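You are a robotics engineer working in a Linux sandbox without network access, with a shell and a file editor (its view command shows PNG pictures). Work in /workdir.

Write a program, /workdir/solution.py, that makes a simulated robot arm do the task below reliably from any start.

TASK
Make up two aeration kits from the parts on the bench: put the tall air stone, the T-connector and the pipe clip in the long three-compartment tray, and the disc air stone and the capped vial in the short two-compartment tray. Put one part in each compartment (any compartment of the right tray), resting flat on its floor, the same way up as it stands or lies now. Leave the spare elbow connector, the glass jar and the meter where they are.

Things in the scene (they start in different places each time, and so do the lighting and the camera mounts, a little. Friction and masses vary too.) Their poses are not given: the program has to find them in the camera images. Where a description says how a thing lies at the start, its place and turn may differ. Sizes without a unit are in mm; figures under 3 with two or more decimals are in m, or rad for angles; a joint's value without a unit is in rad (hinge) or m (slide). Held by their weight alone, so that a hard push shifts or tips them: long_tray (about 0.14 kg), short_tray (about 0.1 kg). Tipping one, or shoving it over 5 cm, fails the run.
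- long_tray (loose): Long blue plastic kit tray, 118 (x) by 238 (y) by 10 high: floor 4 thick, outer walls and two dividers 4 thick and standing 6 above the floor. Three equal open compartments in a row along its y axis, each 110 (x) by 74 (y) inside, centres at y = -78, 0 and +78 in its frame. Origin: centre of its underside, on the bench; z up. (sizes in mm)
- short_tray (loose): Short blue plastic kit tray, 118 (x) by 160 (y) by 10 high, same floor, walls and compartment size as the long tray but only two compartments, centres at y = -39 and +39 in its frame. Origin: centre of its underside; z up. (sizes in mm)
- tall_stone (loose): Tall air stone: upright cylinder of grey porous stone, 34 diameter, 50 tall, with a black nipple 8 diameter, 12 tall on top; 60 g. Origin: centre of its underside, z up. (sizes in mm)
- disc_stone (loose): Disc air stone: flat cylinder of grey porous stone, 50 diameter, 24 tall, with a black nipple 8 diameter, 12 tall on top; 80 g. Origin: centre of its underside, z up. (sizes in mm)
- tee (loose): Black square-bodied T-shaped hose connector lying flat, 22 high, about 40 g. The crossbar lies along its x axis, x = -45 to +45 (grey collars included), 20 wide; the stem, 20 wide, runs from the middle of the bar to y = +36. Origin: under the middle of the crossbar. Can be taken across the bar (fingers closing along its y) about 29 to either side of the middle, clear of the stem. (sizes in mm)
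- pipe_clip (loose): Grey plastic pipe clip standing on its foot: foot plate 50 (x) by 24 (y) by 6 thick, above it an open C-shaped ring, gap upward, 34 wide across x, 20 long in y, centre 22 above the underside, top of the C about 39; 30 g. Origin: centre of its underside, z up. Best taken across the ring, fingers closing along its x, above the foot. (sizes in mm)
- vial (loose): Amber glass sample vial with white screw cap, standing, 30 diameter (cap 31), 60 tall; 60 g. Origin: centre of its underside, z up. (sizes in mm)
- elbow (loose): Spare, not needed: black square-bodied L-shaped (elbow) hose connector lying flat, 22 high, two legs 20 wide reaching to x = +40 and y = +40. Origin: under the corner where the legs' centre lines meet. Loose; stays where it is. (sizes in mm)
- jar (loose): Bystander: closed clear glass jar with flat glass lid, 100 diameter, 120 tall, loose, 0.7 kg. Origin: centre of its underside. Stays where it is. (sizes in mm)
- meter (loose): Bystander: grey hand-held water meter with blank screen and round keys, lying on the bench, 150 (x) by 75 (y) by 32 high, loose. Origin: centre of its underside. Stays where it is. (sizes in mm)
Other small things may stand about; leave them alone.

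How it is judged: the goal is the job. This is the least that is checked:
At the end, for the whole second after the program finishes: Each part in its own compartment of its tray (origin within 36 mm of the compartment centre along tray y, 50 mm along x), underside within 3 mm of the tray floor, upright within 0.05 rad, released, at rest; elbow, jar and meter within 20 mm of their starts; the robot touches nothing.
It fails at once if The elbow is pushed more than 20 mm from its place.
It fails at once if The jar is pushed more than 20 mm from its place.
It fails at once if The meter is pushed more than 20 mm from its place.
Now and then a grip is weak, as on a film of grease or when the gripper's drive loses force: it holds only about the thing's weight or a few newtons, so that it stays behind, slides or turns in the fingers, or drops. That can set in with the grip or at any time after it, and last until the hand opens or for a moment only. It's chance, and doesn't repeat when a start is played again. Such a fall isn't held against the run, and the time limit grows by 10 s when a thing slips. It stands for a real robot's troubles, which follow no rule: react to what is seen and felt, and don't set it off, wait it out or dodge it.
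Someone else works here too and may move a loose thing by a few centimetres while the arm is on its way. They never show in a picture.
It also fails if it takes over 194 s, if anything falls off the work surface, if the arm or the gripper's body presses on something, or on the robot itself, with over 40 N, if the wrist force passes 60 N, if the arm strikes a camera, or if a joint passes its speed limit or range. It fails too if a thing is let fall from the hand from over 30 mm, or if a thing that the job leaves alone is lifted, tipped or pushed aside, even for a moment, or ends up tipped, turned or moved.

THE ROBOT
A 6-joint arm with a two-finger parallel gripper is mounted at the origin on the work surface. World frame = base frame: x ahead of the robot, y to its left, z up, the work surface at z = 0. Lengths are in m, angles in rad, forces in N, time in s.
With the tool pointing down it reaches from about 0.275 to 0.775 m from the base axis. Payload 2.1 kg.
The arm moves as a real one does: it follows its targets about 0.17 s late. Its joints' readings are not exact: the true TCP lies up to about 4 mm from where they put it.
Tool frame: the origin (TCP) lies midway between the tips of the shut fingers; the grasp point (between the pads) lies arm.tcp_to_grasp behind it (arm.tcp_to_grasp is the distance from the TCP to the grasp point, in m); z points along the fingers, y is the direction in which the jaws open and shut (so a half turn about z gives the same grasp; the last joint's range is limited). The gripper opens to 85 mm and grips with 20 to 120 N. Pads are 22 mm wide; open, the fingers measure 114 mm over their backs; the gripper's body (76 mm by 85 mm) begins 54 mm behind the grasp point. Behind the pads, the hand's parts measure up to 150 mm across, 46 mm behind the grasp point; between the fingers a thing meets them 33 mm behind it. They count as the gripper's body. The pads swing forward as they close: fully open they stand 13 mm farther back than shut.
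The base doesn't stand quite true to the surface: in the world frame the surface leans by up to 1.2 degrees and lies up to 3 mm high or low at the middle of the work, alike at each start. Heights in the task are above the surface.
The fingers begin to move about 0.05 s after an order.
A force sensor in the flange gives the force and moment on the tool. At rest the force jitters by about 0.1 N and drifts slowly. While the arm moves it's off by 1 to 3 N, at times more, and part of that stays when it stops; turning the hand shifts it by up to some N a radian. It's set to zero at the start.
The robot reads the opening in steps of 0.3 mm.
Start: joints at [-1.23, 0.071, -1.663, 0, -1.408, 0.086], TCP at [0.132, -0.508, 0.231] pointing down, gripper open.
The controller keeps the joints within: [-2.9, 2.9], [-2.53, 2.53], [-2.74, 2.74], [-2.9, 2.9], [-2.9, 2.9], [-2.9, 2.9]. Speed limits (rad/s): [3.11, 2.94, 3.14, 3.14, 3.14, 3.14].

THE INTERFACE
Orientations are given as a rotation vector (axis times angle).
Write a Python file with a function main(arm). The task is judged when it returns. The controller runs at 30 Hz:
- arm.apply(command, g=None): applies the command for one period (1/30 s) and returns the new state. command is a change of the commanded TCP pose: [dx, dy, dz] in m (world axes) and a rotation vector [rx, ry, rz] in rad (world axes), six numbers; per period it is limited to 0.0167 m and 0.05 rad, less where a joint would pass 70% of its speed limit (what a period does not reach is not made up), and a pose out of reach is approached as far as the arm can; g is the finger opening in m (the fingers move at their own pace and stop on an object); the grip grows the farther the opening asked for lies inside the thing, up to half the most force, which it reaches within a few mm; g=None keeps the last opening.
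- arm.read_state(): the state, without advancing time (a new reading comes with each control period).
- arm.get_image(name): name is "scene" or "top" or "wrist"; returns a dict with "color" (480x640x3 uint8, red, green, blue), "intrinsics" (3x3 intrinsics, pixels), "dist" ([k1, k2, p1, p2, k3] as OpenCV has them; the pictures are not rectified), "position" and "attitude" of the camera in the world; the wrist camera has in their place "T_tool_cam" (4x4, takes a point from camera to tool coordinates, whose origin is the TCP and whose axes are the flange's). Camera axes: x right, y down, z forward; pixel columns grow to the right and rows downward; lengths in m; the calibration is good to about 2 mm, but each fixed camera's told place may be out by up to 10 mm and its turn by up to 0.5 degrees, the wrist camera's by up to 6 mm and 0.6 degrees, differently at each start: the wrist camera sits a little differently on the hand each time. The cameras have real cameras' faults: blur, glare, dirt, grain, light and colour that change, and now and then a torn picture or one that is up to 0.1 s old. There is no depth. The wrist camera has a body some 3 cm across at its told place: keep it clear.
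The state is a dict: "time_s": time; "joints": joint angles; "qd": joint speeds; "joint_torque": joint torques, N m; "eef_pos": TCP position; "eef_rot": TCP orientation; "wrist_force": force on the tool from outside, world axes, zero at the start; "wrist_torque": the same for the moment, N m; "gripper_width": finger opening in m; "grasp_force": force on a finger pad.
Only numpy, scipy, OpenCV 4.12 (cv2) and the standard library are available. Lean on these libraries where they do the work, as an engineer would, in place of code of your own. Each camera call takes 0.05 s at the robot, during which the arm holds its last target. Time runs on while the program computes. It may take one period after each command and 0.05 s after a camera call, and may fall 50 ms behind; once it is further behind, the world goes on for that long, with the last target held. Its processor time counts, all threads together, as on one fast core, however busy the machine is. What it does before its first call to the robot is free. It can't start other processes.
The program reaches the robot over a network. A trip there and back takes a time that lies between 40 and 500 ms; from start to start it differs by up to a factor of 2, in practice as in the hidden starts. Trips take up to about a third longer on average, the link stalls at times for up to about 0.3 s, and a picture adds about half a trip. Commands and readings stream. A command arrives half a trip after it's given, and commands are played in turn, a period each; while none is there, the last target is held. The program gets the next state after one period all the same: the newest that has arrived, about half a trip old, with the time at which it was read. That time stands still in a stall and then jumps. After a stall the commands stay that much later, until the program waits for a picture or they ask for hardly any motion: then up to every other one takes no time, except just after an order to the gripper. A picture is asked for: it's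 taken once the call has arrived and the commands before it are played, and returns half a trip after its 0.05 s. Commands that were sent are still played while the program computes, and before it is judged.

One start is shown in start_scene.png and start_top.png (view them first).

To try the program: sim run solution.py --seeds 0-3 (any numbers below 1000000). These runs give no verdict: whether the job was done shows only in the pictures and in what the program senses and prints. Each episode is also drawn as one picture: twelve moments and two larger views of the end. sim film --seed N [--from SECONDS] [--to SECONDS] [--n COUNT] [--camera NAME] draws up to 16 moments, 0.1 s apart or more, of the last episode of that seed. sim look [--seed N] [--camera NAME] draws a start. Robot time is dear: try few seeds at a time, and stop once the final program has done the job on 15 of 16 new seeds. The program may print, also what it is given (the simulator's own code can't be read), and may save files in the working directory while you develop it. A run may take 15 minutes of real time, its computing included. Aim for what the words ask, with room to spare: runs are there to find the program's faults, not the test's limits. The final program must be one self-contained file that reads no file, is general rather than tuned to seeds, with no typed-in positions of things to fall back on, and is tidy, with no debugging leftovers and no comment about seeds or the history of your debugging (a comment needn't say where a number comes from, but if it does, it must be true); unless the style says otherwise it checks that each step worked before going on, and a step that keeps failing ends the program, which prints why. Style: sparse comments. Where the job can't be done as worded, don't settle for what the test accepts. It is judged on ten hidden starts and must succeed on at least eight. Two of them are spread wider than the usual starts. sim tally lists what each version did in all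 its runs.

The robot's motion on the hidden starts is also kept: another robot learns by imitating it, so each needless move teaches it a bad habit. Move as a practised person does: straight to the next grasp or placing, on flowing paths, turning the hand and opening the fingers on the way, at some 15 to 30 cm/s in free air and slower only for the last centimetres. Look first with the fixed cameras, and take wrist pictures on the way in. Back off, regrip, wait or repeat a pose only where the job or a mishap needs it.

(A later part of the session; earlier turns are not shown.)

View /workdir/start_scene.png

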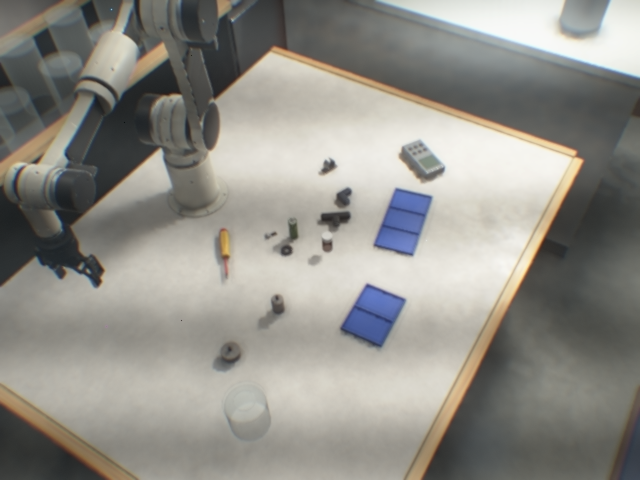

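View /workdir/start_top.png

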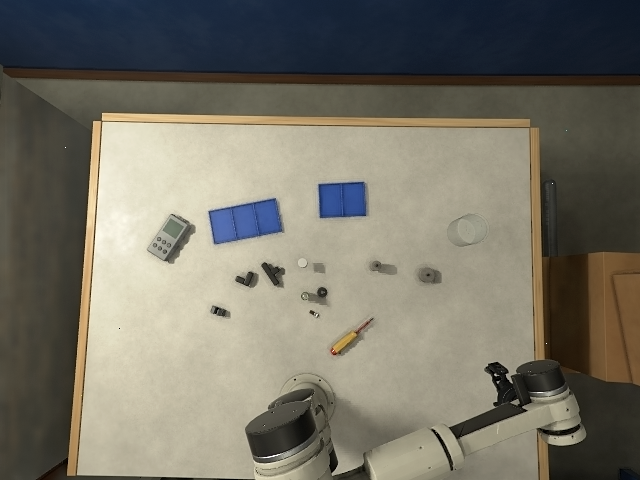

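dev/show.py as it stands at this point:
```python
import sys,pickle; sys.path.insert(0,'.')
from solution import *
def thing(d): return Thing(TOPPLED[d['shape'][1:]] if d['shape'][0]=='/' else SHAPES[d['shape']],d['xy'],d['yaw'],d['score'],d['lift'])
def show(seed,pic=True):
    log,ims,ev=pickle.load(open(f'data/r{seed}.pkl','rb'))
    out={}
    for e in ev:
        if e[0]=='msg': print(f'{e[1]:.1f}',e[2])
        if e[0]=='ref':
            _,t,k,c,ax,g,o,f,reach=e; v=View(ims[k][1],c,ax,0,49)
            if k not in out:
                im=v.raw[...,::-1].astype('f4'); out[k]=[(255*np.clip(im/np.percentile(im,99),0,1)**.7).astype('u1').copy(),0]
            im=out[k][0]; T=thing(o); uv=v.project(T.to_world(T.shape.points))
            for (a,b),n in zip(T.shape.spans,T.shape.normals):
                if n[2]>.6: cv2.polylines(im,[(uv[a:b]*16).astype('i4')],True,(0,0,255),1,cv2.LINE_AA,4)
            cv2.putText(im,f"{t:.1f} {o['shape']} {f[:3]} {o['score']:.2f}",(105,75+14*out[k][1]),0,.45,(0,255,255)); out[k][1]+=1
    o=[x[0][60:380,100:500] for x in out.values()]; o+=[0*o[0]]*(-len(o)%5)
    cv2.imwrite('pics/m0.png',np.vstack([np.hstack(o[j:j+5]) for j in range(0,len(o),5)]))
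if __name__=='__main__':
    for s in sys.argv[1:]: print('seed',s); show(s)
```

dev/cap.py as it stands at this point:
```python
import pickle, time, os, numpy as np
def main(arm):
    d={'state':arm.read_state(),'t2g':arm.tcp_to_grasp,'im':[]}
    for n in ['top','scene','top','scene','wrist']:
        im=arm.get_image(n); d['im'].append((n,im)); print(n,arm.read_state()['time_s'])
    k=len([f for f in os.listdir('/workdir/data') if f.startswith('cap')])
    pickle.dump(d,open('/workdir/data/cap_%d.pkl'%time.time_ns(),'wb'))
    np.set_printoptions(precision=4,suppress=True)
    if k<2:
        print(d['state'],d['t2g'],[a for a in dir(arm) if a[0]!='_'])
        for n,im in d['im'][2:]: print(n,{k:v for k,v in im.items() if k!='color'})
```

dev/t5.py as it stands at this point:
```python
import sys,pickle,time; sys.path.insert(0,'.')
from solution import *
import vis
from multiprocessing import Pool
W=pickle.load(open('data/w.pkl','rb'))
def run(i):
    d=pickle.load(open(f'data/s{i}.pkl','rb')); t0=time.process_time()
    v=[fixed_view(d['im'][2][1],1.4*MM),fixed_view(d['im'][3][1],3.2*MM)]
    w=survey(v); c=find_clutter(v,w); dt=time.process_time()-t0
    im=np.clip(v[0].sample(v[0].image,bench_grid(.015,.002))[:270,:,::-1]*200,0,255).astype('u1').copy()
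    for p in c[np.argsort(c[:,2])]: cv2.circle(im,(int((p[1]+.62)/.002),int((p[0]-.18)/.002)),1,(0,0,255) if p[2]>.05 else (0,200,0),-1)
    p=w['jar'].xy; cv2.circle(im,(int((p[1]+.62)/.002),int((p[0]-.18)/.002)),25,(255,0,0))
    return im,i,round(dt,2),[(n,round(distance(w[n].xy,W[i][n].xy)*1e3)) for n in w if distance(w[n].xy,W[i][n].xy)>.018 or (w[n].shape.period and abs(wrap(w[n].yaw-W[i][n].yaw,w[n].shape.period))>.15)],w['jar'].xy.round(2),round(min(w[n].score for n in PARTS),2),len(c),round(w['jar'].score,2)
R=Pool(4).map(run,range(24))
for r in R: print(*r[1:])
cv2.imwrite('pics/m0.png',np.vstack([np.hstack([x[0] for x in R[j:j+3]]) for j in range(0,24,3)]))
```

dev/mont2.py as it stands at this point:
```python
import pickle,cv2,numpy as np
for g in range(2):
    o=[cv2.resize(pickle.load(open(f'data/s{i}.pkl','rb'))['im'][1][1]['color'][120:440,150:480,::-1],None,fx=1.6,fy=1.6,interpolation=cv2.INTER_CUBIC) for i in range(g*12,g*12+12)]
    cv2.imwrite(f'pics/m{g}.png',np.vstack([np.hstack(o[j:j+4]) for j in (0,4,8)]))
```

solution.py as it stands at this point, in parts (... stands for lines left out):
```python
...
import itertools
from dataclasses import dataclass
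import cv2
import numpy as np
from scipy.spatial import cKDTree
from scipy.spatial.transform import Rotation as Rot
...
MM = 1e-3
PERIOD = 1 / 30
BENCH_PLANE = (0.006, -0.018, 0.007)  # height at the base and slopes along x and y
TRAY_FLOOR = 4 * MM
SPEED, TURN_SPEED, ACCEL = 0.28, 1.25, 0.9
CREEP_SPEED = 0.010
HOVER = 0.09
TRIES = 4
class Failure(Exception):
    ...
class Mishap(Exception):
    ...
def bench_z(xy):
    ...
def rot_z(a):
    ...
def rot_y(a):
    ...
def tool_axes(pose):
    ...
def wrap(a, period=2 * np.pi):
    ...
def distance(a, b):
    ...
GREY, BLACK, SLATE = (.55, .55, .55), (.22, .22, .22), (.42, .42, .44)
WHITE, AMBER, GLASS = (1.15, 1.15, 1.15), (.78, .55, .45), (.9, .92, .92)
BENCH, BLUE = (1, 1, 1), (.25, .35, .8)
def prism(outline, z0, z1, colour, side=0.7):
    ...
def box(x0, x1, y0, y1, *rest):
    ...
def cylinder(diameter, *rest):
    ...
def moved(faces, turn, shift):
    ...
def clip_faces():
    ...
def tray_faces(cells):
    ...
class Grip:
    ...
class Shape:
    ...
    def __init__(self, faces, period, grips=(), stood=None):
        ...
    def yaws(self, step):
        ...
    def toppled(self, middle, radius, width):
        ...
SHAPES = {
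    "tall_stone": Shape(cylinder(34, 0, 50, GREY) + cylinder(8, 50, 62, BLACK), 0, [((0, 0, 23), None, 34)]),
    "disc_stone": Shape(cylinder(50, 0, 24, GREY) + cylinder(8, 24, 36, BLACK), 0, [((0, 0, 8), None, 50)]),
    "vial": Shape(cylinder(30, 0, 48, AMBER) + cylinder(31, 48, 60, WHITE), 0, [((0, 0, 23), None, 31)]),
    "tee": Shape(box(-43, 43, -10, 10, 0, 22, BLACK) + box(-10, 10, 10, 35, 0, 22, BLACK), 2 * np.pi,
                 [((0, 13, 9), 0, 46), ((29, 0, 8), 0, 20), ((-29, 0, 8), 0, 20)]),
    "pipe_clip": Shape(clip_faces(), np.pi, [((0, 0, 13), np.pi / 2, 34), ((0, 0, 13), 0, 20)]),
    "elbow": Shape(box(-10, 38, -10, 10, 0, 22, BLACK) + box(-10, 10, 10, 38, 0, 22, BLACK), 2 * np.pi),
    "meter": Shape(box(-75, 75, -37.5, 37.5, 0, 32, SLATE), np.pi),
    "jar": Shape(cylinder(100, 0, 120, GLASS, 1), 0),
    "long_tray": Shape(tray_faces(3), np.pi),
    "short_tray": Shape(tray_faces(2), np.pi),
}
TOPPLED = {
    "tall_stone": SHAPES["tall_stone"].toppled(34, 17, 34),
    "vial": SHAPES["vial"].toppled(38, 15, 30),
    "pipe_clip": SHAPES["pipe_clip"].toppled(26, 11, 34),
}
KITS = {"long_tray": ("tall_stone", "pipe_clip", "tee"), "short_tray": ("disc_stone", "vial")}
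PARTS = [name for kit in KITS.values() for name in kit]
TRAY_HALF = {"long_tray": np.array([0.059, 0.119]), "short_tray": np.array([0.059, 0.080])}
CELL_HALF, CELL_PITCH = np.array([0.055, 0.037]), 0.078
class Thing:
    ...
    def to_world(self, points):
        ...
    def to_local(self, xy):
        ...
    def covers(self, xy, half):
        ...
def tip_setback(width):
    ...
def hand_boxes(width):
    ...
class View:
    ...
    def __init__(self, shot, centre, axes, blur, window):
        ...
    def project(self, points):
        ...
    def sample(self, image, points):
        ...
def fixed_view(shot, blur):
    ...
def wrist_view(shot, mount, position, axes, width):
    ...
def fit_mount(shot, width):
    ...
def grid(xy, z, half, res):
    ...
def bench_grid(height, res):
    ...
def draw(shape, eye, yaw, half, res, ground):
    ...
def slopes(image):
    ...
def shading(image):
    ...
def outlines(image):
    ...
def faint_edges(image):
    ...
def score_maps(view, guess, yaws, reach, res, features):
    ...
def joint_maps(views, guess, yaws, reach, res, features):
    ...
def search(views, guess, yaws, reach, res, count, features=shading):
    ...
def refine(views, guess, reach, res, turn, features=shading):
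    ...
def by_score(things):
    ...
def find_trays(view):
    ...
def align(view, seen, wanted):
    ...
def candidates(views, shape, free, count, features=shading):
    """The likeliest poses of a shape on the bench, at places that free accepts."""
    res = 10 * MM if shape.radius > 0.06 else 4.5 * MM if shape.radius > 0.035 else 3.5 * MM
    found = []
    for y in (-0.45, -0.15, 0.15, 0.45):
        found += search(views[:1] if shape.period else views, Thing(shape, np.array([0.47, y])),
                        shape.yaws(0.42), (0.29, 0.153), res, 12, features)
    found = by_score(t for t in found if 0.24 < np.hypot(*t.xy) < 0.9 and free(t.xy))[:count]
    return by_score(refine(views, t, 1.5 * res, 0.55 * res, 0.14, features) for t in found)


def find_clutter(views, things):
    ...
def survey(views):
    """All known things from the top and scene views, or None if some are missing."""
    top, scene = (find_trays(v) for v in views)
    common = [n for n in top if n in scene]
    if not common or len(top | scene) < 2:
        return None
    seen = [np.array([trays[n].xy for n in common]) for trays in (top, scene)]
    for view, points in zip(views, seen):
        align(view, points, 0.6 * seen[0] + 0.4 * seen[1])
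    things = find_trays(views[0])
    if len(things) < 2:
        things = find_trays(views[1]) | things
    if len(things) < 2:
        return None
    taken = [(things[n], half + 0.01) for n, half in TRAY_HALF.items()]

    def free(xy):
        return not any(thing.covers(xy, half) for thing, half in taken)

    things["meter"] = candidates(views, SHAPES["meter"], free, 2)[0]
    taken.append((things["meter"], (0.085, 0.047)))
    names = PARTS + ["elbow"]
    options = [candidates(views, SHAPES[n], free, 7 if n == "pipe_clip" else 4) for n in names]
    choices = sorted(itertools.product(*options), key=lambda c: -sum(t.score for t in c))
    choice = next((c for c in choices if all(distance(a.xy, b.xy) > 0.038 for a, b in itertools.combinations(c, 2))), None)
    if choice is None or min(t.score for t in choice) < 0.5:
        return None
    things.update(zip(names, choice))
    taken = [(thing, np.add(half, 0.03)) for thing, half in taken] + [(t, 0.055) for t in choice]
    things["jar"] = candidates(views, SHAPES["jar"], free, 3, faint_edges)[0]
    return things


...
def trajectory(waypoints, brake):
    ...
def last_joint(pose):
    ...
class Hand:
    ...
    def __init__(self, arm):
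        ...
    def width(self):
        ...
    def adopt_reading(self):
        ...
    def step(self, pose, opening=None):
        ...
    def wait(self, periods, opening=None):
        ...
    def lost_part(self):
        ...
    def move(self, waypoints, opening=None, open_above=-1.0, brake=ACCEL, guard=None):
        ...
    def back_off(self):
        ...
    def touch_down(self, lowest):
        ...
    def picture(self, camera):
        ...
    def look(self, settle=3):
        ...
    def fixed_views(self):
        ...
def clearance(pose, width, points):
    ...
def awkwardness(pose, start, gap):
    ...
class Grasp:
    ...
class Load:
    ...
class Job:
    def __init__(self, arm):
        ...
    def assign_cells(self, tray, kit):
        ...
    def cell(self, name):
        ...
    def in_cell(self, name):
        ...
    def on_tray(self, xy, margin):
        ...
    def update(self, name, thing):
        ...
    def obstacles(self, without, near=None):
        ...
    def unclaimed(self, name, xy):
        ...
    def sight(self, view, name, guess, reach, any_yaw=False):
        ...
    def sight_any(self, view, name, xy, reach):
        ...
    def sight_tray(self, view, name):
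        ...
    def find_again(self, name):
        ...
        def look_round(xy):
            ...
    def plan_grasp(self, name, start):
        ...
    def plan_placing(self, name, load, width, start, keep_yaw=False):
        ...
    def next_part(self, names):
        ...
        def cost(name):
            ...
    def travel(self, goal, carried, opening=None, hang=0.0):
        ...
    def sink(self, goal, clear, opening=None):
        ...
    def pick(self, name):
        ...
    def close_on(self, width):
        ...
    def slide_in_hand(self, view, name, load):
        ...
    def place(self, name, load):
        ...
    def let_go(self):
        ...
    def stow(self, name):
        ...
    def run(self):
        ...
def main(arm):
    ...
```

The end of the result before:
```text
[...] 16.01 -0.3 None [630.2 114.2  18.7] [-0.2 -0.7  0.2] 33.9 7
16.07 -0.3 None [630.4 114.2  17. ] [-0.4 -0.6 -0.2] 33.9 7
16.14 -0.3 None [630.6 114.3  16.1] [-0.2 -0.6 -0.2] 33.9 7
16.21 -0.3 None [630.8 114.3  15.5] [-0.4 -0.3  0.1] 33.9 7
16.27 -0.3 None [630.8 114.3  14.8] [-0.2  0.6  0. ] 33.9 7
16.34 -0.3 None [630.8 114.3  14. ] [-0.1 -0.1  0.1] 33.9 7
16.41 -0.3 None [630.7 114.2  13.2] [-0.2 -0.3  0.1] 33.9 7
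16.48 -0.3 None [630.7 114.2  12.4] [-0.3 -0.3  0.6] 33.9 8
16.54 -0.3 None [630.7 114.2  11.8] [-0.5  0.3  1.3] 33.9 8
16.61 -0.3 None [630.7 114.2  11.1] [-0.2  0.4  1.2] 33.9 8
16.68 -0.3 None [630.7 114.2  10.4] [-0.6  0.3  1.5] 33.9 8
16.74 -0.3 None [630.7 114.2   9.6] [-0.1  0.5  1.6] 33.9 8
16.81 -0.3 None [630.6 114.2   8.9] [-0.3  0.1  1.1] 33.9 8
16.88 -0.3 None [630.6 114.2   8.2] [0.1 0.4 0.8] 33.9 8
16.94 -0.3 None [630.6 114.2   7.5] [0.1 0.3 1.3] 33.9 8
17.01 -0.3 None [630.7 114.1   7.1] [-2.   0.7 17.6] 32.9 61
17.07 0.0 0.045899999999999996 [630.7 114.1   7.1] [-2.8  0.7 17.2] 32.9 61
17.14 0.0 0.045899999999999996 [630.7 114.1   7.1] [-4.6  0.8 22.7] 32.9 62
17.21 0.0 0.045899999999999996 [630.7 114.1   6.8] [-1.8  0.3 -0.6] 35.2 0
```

```bash
cd /workdir; python dev/show.py 2 | grep -v '\*\*'; python - <<'E'
import pickle,numpy as np
np.set_printoptions(precision=1,suppress=True,linewidth=200)
log,ims,ev=pickle.load(open('data/r2.pkl','rb'))
for c,g,s in [l for l in log if 3.5<l[2]['time_s']<6][::5]: print(round(s['time_s'],2),s['eef_pos']*1e3)
E
```

View /workdir/pics/m0.png

```text
seed 2
5.2 upd tall_stone [453.6 253.8] d=[ 14.6 -20.9] s=0.15
6.6 closed w=32.2 f=58 q6=1.91 gap=96
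11.1 upd tee [495.5  60.4] d=[ -5.  -18.5] s=0.08
12.5 closed w=42.1 f=60 q6=1.90 gap=46
21.4 upd pipe_clip [ 387.1 -323.2] d=[  9.2 -19.7] s=0.04
3.53 [ 328.3 -112.   159.5]
3.7 [343.  -68.6 152.5]
3.87 [355.7 -24.5 146.1]
4.03 [368.1  19.7 140.3]
4.2 [380.3  64.  134.3]
4.37 [392.5 108.2 128.4]
4.53 [404.8 152.5 122.5]
4.7 [417.  196.8 116.5]
4.87 [428.9 239.6 108.5]
5.23 [438.2 273.2  91.1]
5.4 [439.3 274.   91.4]
5.57 [442.6 270.   89. ]
5.73 [452.2 257.7  79.8]
5.9 [453.8 253.8  57.8]
```

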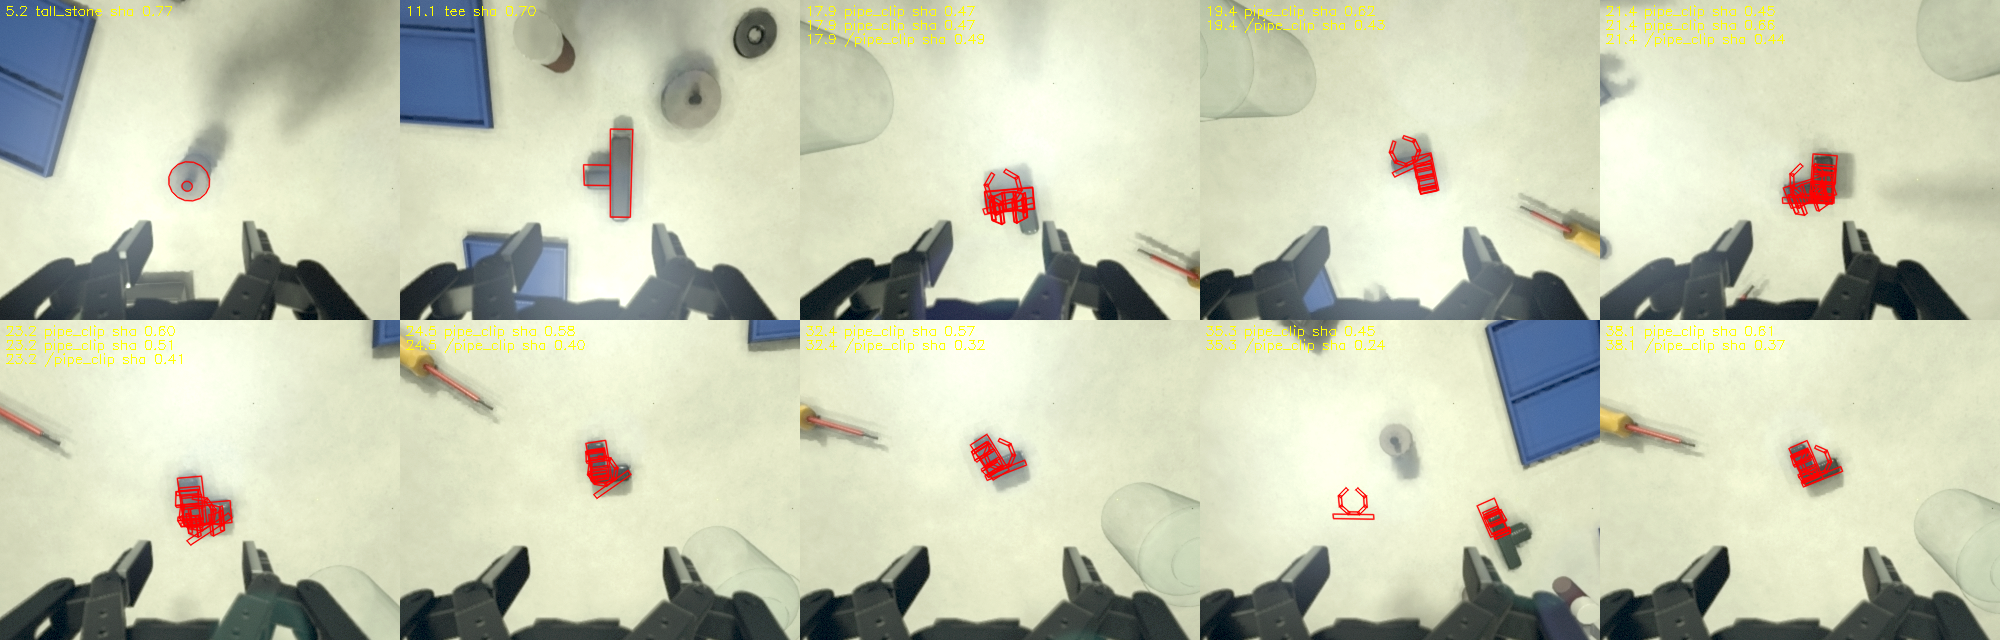

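```bash
cd /workdir; cat > dev/t6.py <<'E'
import sys,pickle; sys.path.insert(0,'.')
import solution
from solution import *
log,ims,ev=pickle.load(open(f'data/r{sys.argv[1]}.pkl','rb'))
v=[fixed_view(ims[1][1],1.4*MM),fixed_view(ims[2][1],3.2*MM)]
c0=solution.candidates
def c(*a):
    o=c0(*a); print([n for n in SHAPES if SHAPES[n] is a[1]],[(t.xy.round(3).tolist(),round(t.yaw,2),round(t.score,2)) for t in o]); return o
solution.candidates=c
w=survey(v)
cv2.imwrite('pics/m0.png',np.vstack([np.clip(x.sample(x.image,bench_grid(.015,.001))[100:520,:,::-1]*200,0,255).astype('u1') for x in v]))
E
python dev/t6.py 2
```

View /workdir/pics/m0.png

```text
['meter'] [([0.492, 0.455], 0.32, 0.82), ([0.461, 0.042], 0.62, 0.48)]
['tall_stone'] [([0.439, 0.275], 0.0, 0.88), ([0.368, -0.036], 0.0, 0.65), ([0.518, 0.069], 0.0, 0.59), ([0.539, -0.114], 0.0, 0.52)]
['pipe_clip'] [([0.393, -0.319], 2.75, 0.71), ([0.382, -0.301], 1.5, 0.68), ([0.382, -0.301], 1.49, 0.67), ([0.504, 0.098], 1.53, 0.64), ([0.429, 0.248], 1.25, 0.61), ([0.5, 0.061], 1.35, 0.58), ([0.416, -0.014], 2.41, 0.54)]
['tee'] [([0.501, 0.079], 4.59, 0.85), ([0.38, -0.317], 4.58, 0.66), ([0.536, -0.112], 4.78, 0.56), ([0.397, -0.31], 2.06, 0.55)]
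['disc_stone'] [([0.429, 0.01], 0.0, 0.68), ([0.429, 0.01], 0.0, 0.68), ([0.538, -0.121], 0.0, 0.59), ([0.391, -0.322], 0.0, 0.56)]
['vial'] [([0.544, -0.041], 0.0, 0.92), ([0.434, 0.297], 0.0, 0.48), ([0.378, -0.044], 0.0, 0.33), ([0.315, -0.019], 0.0, 0.28)]
['elbow'] [([0.378, -0.313], 6.04, 0.84), ([0.5, 0.08], 6.14, 0.77), ([0.499, 0.077], 4.62, 0.73), ([0.547, -0.11], 1.98, 0.7)]
['jar'] [([0.501, -0.476], 0.0, 0.5), ([0.293, -0.145], 0.0, 0.14), ([0.194, -0.227], 0.0, 0.11)]
```

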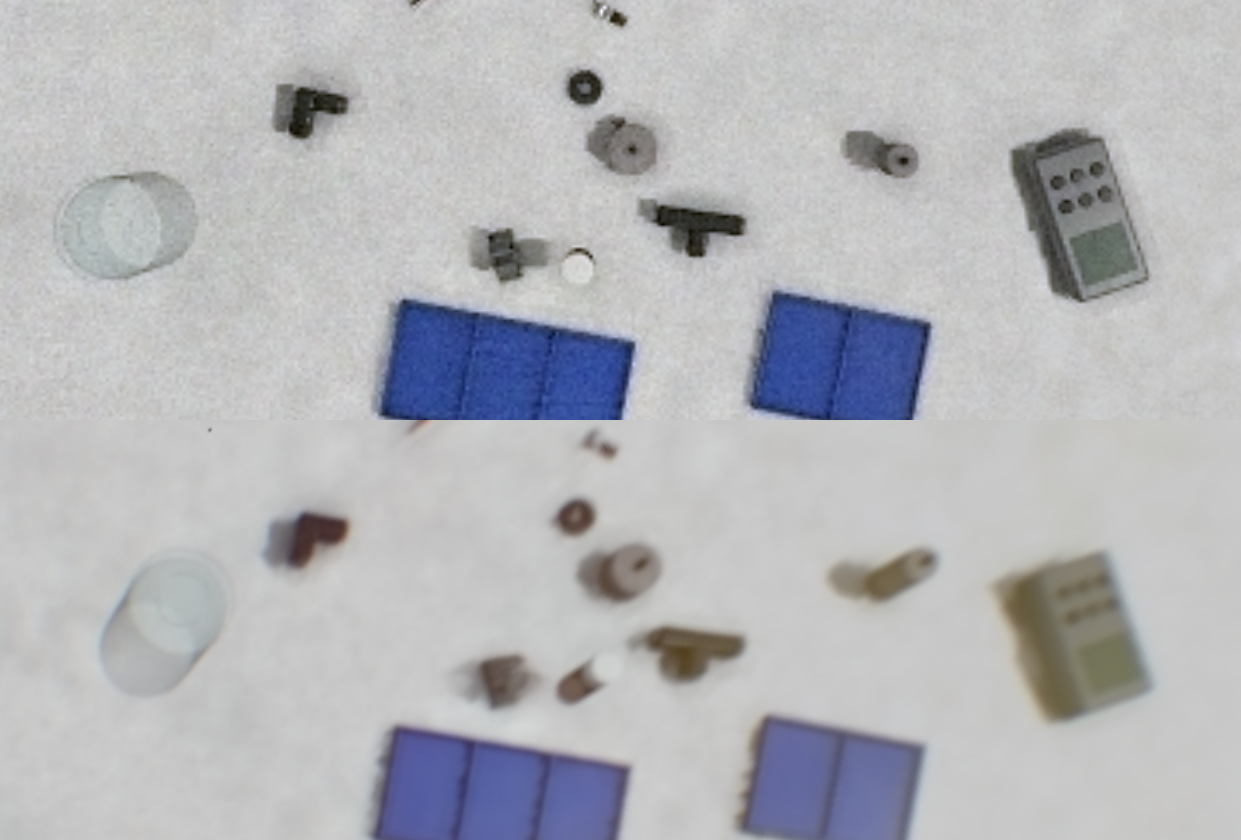

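```bash
cd /workdir; sim run dev/cap.py --seeds 24-63 | grep -c "ran"; i=24; for f in $(ls data/cap_*|sort); do mv $f data/s$i.pkl; i=$((i+1)); done
python - <<'E'
s=open('solution.py').read()
s=s.replace('''        found += search(views[:1] if shape.period else views, Thing(shape, np.array([0.47, y])),
                        shape.yaws(0.42), (0.29, 0.153), res, 12, features)
    found = by_score(t for t in found if 0.24 < np.hypot(*t.xy) < 0.9 and free(t.xy))[:count]
    return by_score(refine(views, t, 1.5 * res, 0.55 * res, 0.14, features) for t in found)
''','''        found += search(views[:1] if shape.period > np.pi else views, Thing(shape, np.array([0.47, y])),
                        shape.yaws(0.42), (0.29, 0.153), res, 25, features)
    apart = []
    for thing in by_score(found):
        if len(apart) < count and 0.24 < np.hypot(*thing.xy) < 0.9 and free(thing.xy):
            if all(distance(thing.xy, t.xy) > 0.035 for t in apart):
                apart.append(thing)
    return by_score(refine(views, t, 1.5 * res, 0.55 * res, 0.14, features) for t in apart)
''')
s=s.replace('''    options = [candidates(views, SHAPES[n], free, 7 if n == "pipe_clip" else 4) for n in names]
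''','''    options = [candidates(views, SHAPES[n], free, 8 if n == "pipe_clip" else 4) for n in names]
''').replace("> 0.038 for a, b in","> 0.048 for a, b in")
open('solution.py','w').write(s)
E
cat > dev/t5.py <<'E'
import sys,pickle,time; sys.path.insert(0,'.')
import solution
from solution import *
from multiprocessing import Pool
c0=solution.candidates; O={}
def c(*a):
    o=c0(*a); O[[n for n in SHAPES if SHAPES[n] is a[1]][0]]=o; return o
solution.candidates=c
names=PARTS+['elbow']
def run(i):
  d=pickle.load(open(f'data/s{i}.pkl','rb')); W=[];M=[]
  for k in (0,2):
    t0=time.process_time()
    v=[fixed_view(d['im'][k][1],1.4*MM),fixed_view(d['im'][k+1][1],3.2*MM)]
    w=survey(v); dt=time.process_time()-t0
    if w is None: print(i,k,'None'); continue
    bad=next((c for c in sorted(itertools.product(*[O[n] for n in names]),key=lambda c:-sum(t.score for t in c)) if any(distance(t.xy,w[n].xy)>.03 for n,t in zip(names,c)) and all(distance(a.xy,b.xy)>.048 for a,b in itertools.combinations(c,2))),None)
    M.append((round(sum(w[n].score for n in names)-sum(t.score for t in bad),2),[n for n,t in zip(names,bad) if distance(t.xy,w[n].xy)>.03]) if bad else (1,[])); W.append(w); t=v[0]
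  im=np.clip(t.sample(t.image,bench_grid(.015,.002))[30:230,:,::-1]*200,0,255).astype('u1').copy(); w=W[-1]
  for n in names+['jar']:
    p=w[n].xy; u=(int((p[1]+.62)/.002),int((p[0]-.24)/.002)); cv2.putText(im,n[:4],(u[0]-14,u[1]-15),0,.4,(0,0,255))
  cv2.putText(im,str(i),(5,15),0,.5,(0,0,0))
  return im,(i,round(dt,2),min(M),[n for n in w if distance(W[0][n].xy,w[n].xy)>.008],round(min(x[n].score for x in W for n in names),2),round(min(x['jar'].score for x in W),2)),{n:(w[n].xy,w[n].yaw) for n in w}
R=Pool(4).map(run,range(64))
for r in sorted(R,key=lambda r:r[1][2][0]): 
    if r[1][2][0]<.15 or r[1][3] or r[1][5]<.35: print(*r[1])
print(np.mean([r[1][1] for r in R]),min(r[1][4] for r in R))
pickle.dump([r[2] for r in R],open('data/w2.pkl','wb'))
ims=[r[0] for r in R[24:]]+[R[3][0],R[17][0]]
for g in range(2): cv2.imwrite(f'pics/m{g}.png',np.vstack([np.hstack(ims[j:j+3]) for j in range(21*g,21*g+21,3)]))
E
OMP_NUM_THREADS=1 python dev/t5.py
```

View /workdir/pics/m0.png

View /workdir/pics/m1.png

```text
40
39 1.73 (0.03, ['pipe_clip']) [] 0.8 0.53
29 1.72 (0.07, ['pipe_clip']) [] 0.72 0.5
1 1.64 (0.08, ['elbow']) [] 0.69 0.52
15 1.64 (0.08, ['pipe_clip']) [] 0.76 0.53
12 1.64 (0.1, ['pipe_clip']) [] 0.72 0.53
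14 1.56 (0.11, ['pipe_clip']) [] 0.78 0.52
51 1.58 (0.11, ['tall_stone']) [] 0.74 0.5
27 1.64 (0.12, ['pipe_clip']) [] 0.79 0.5
33 1.69 (0.12, ['pipe_clip']) [] 0.65 0.55
46 1.54 (0.12, ['pipe_clip']) ['meter'] 0.83 0.51
10 1.65 (0.13, ['pipe_clip']) [] 0.78 0.46
42 1.74 (0.13, ['pipe_clip']) [] 0.84 0.59
55 1.63 (0.13, ['pipe_clip']) [] 0.86 0.45
43 1.62 (0.14, ['tall_stone']) [] 0.61 0.5
45 1.74 (0.14, ['pipe_clip']) [] 0.78 0.52
13 1.67 (0.25, ['pipe_clip']) ['pipe_clip'] 0.83 0.54
1.62703125 0.59
```

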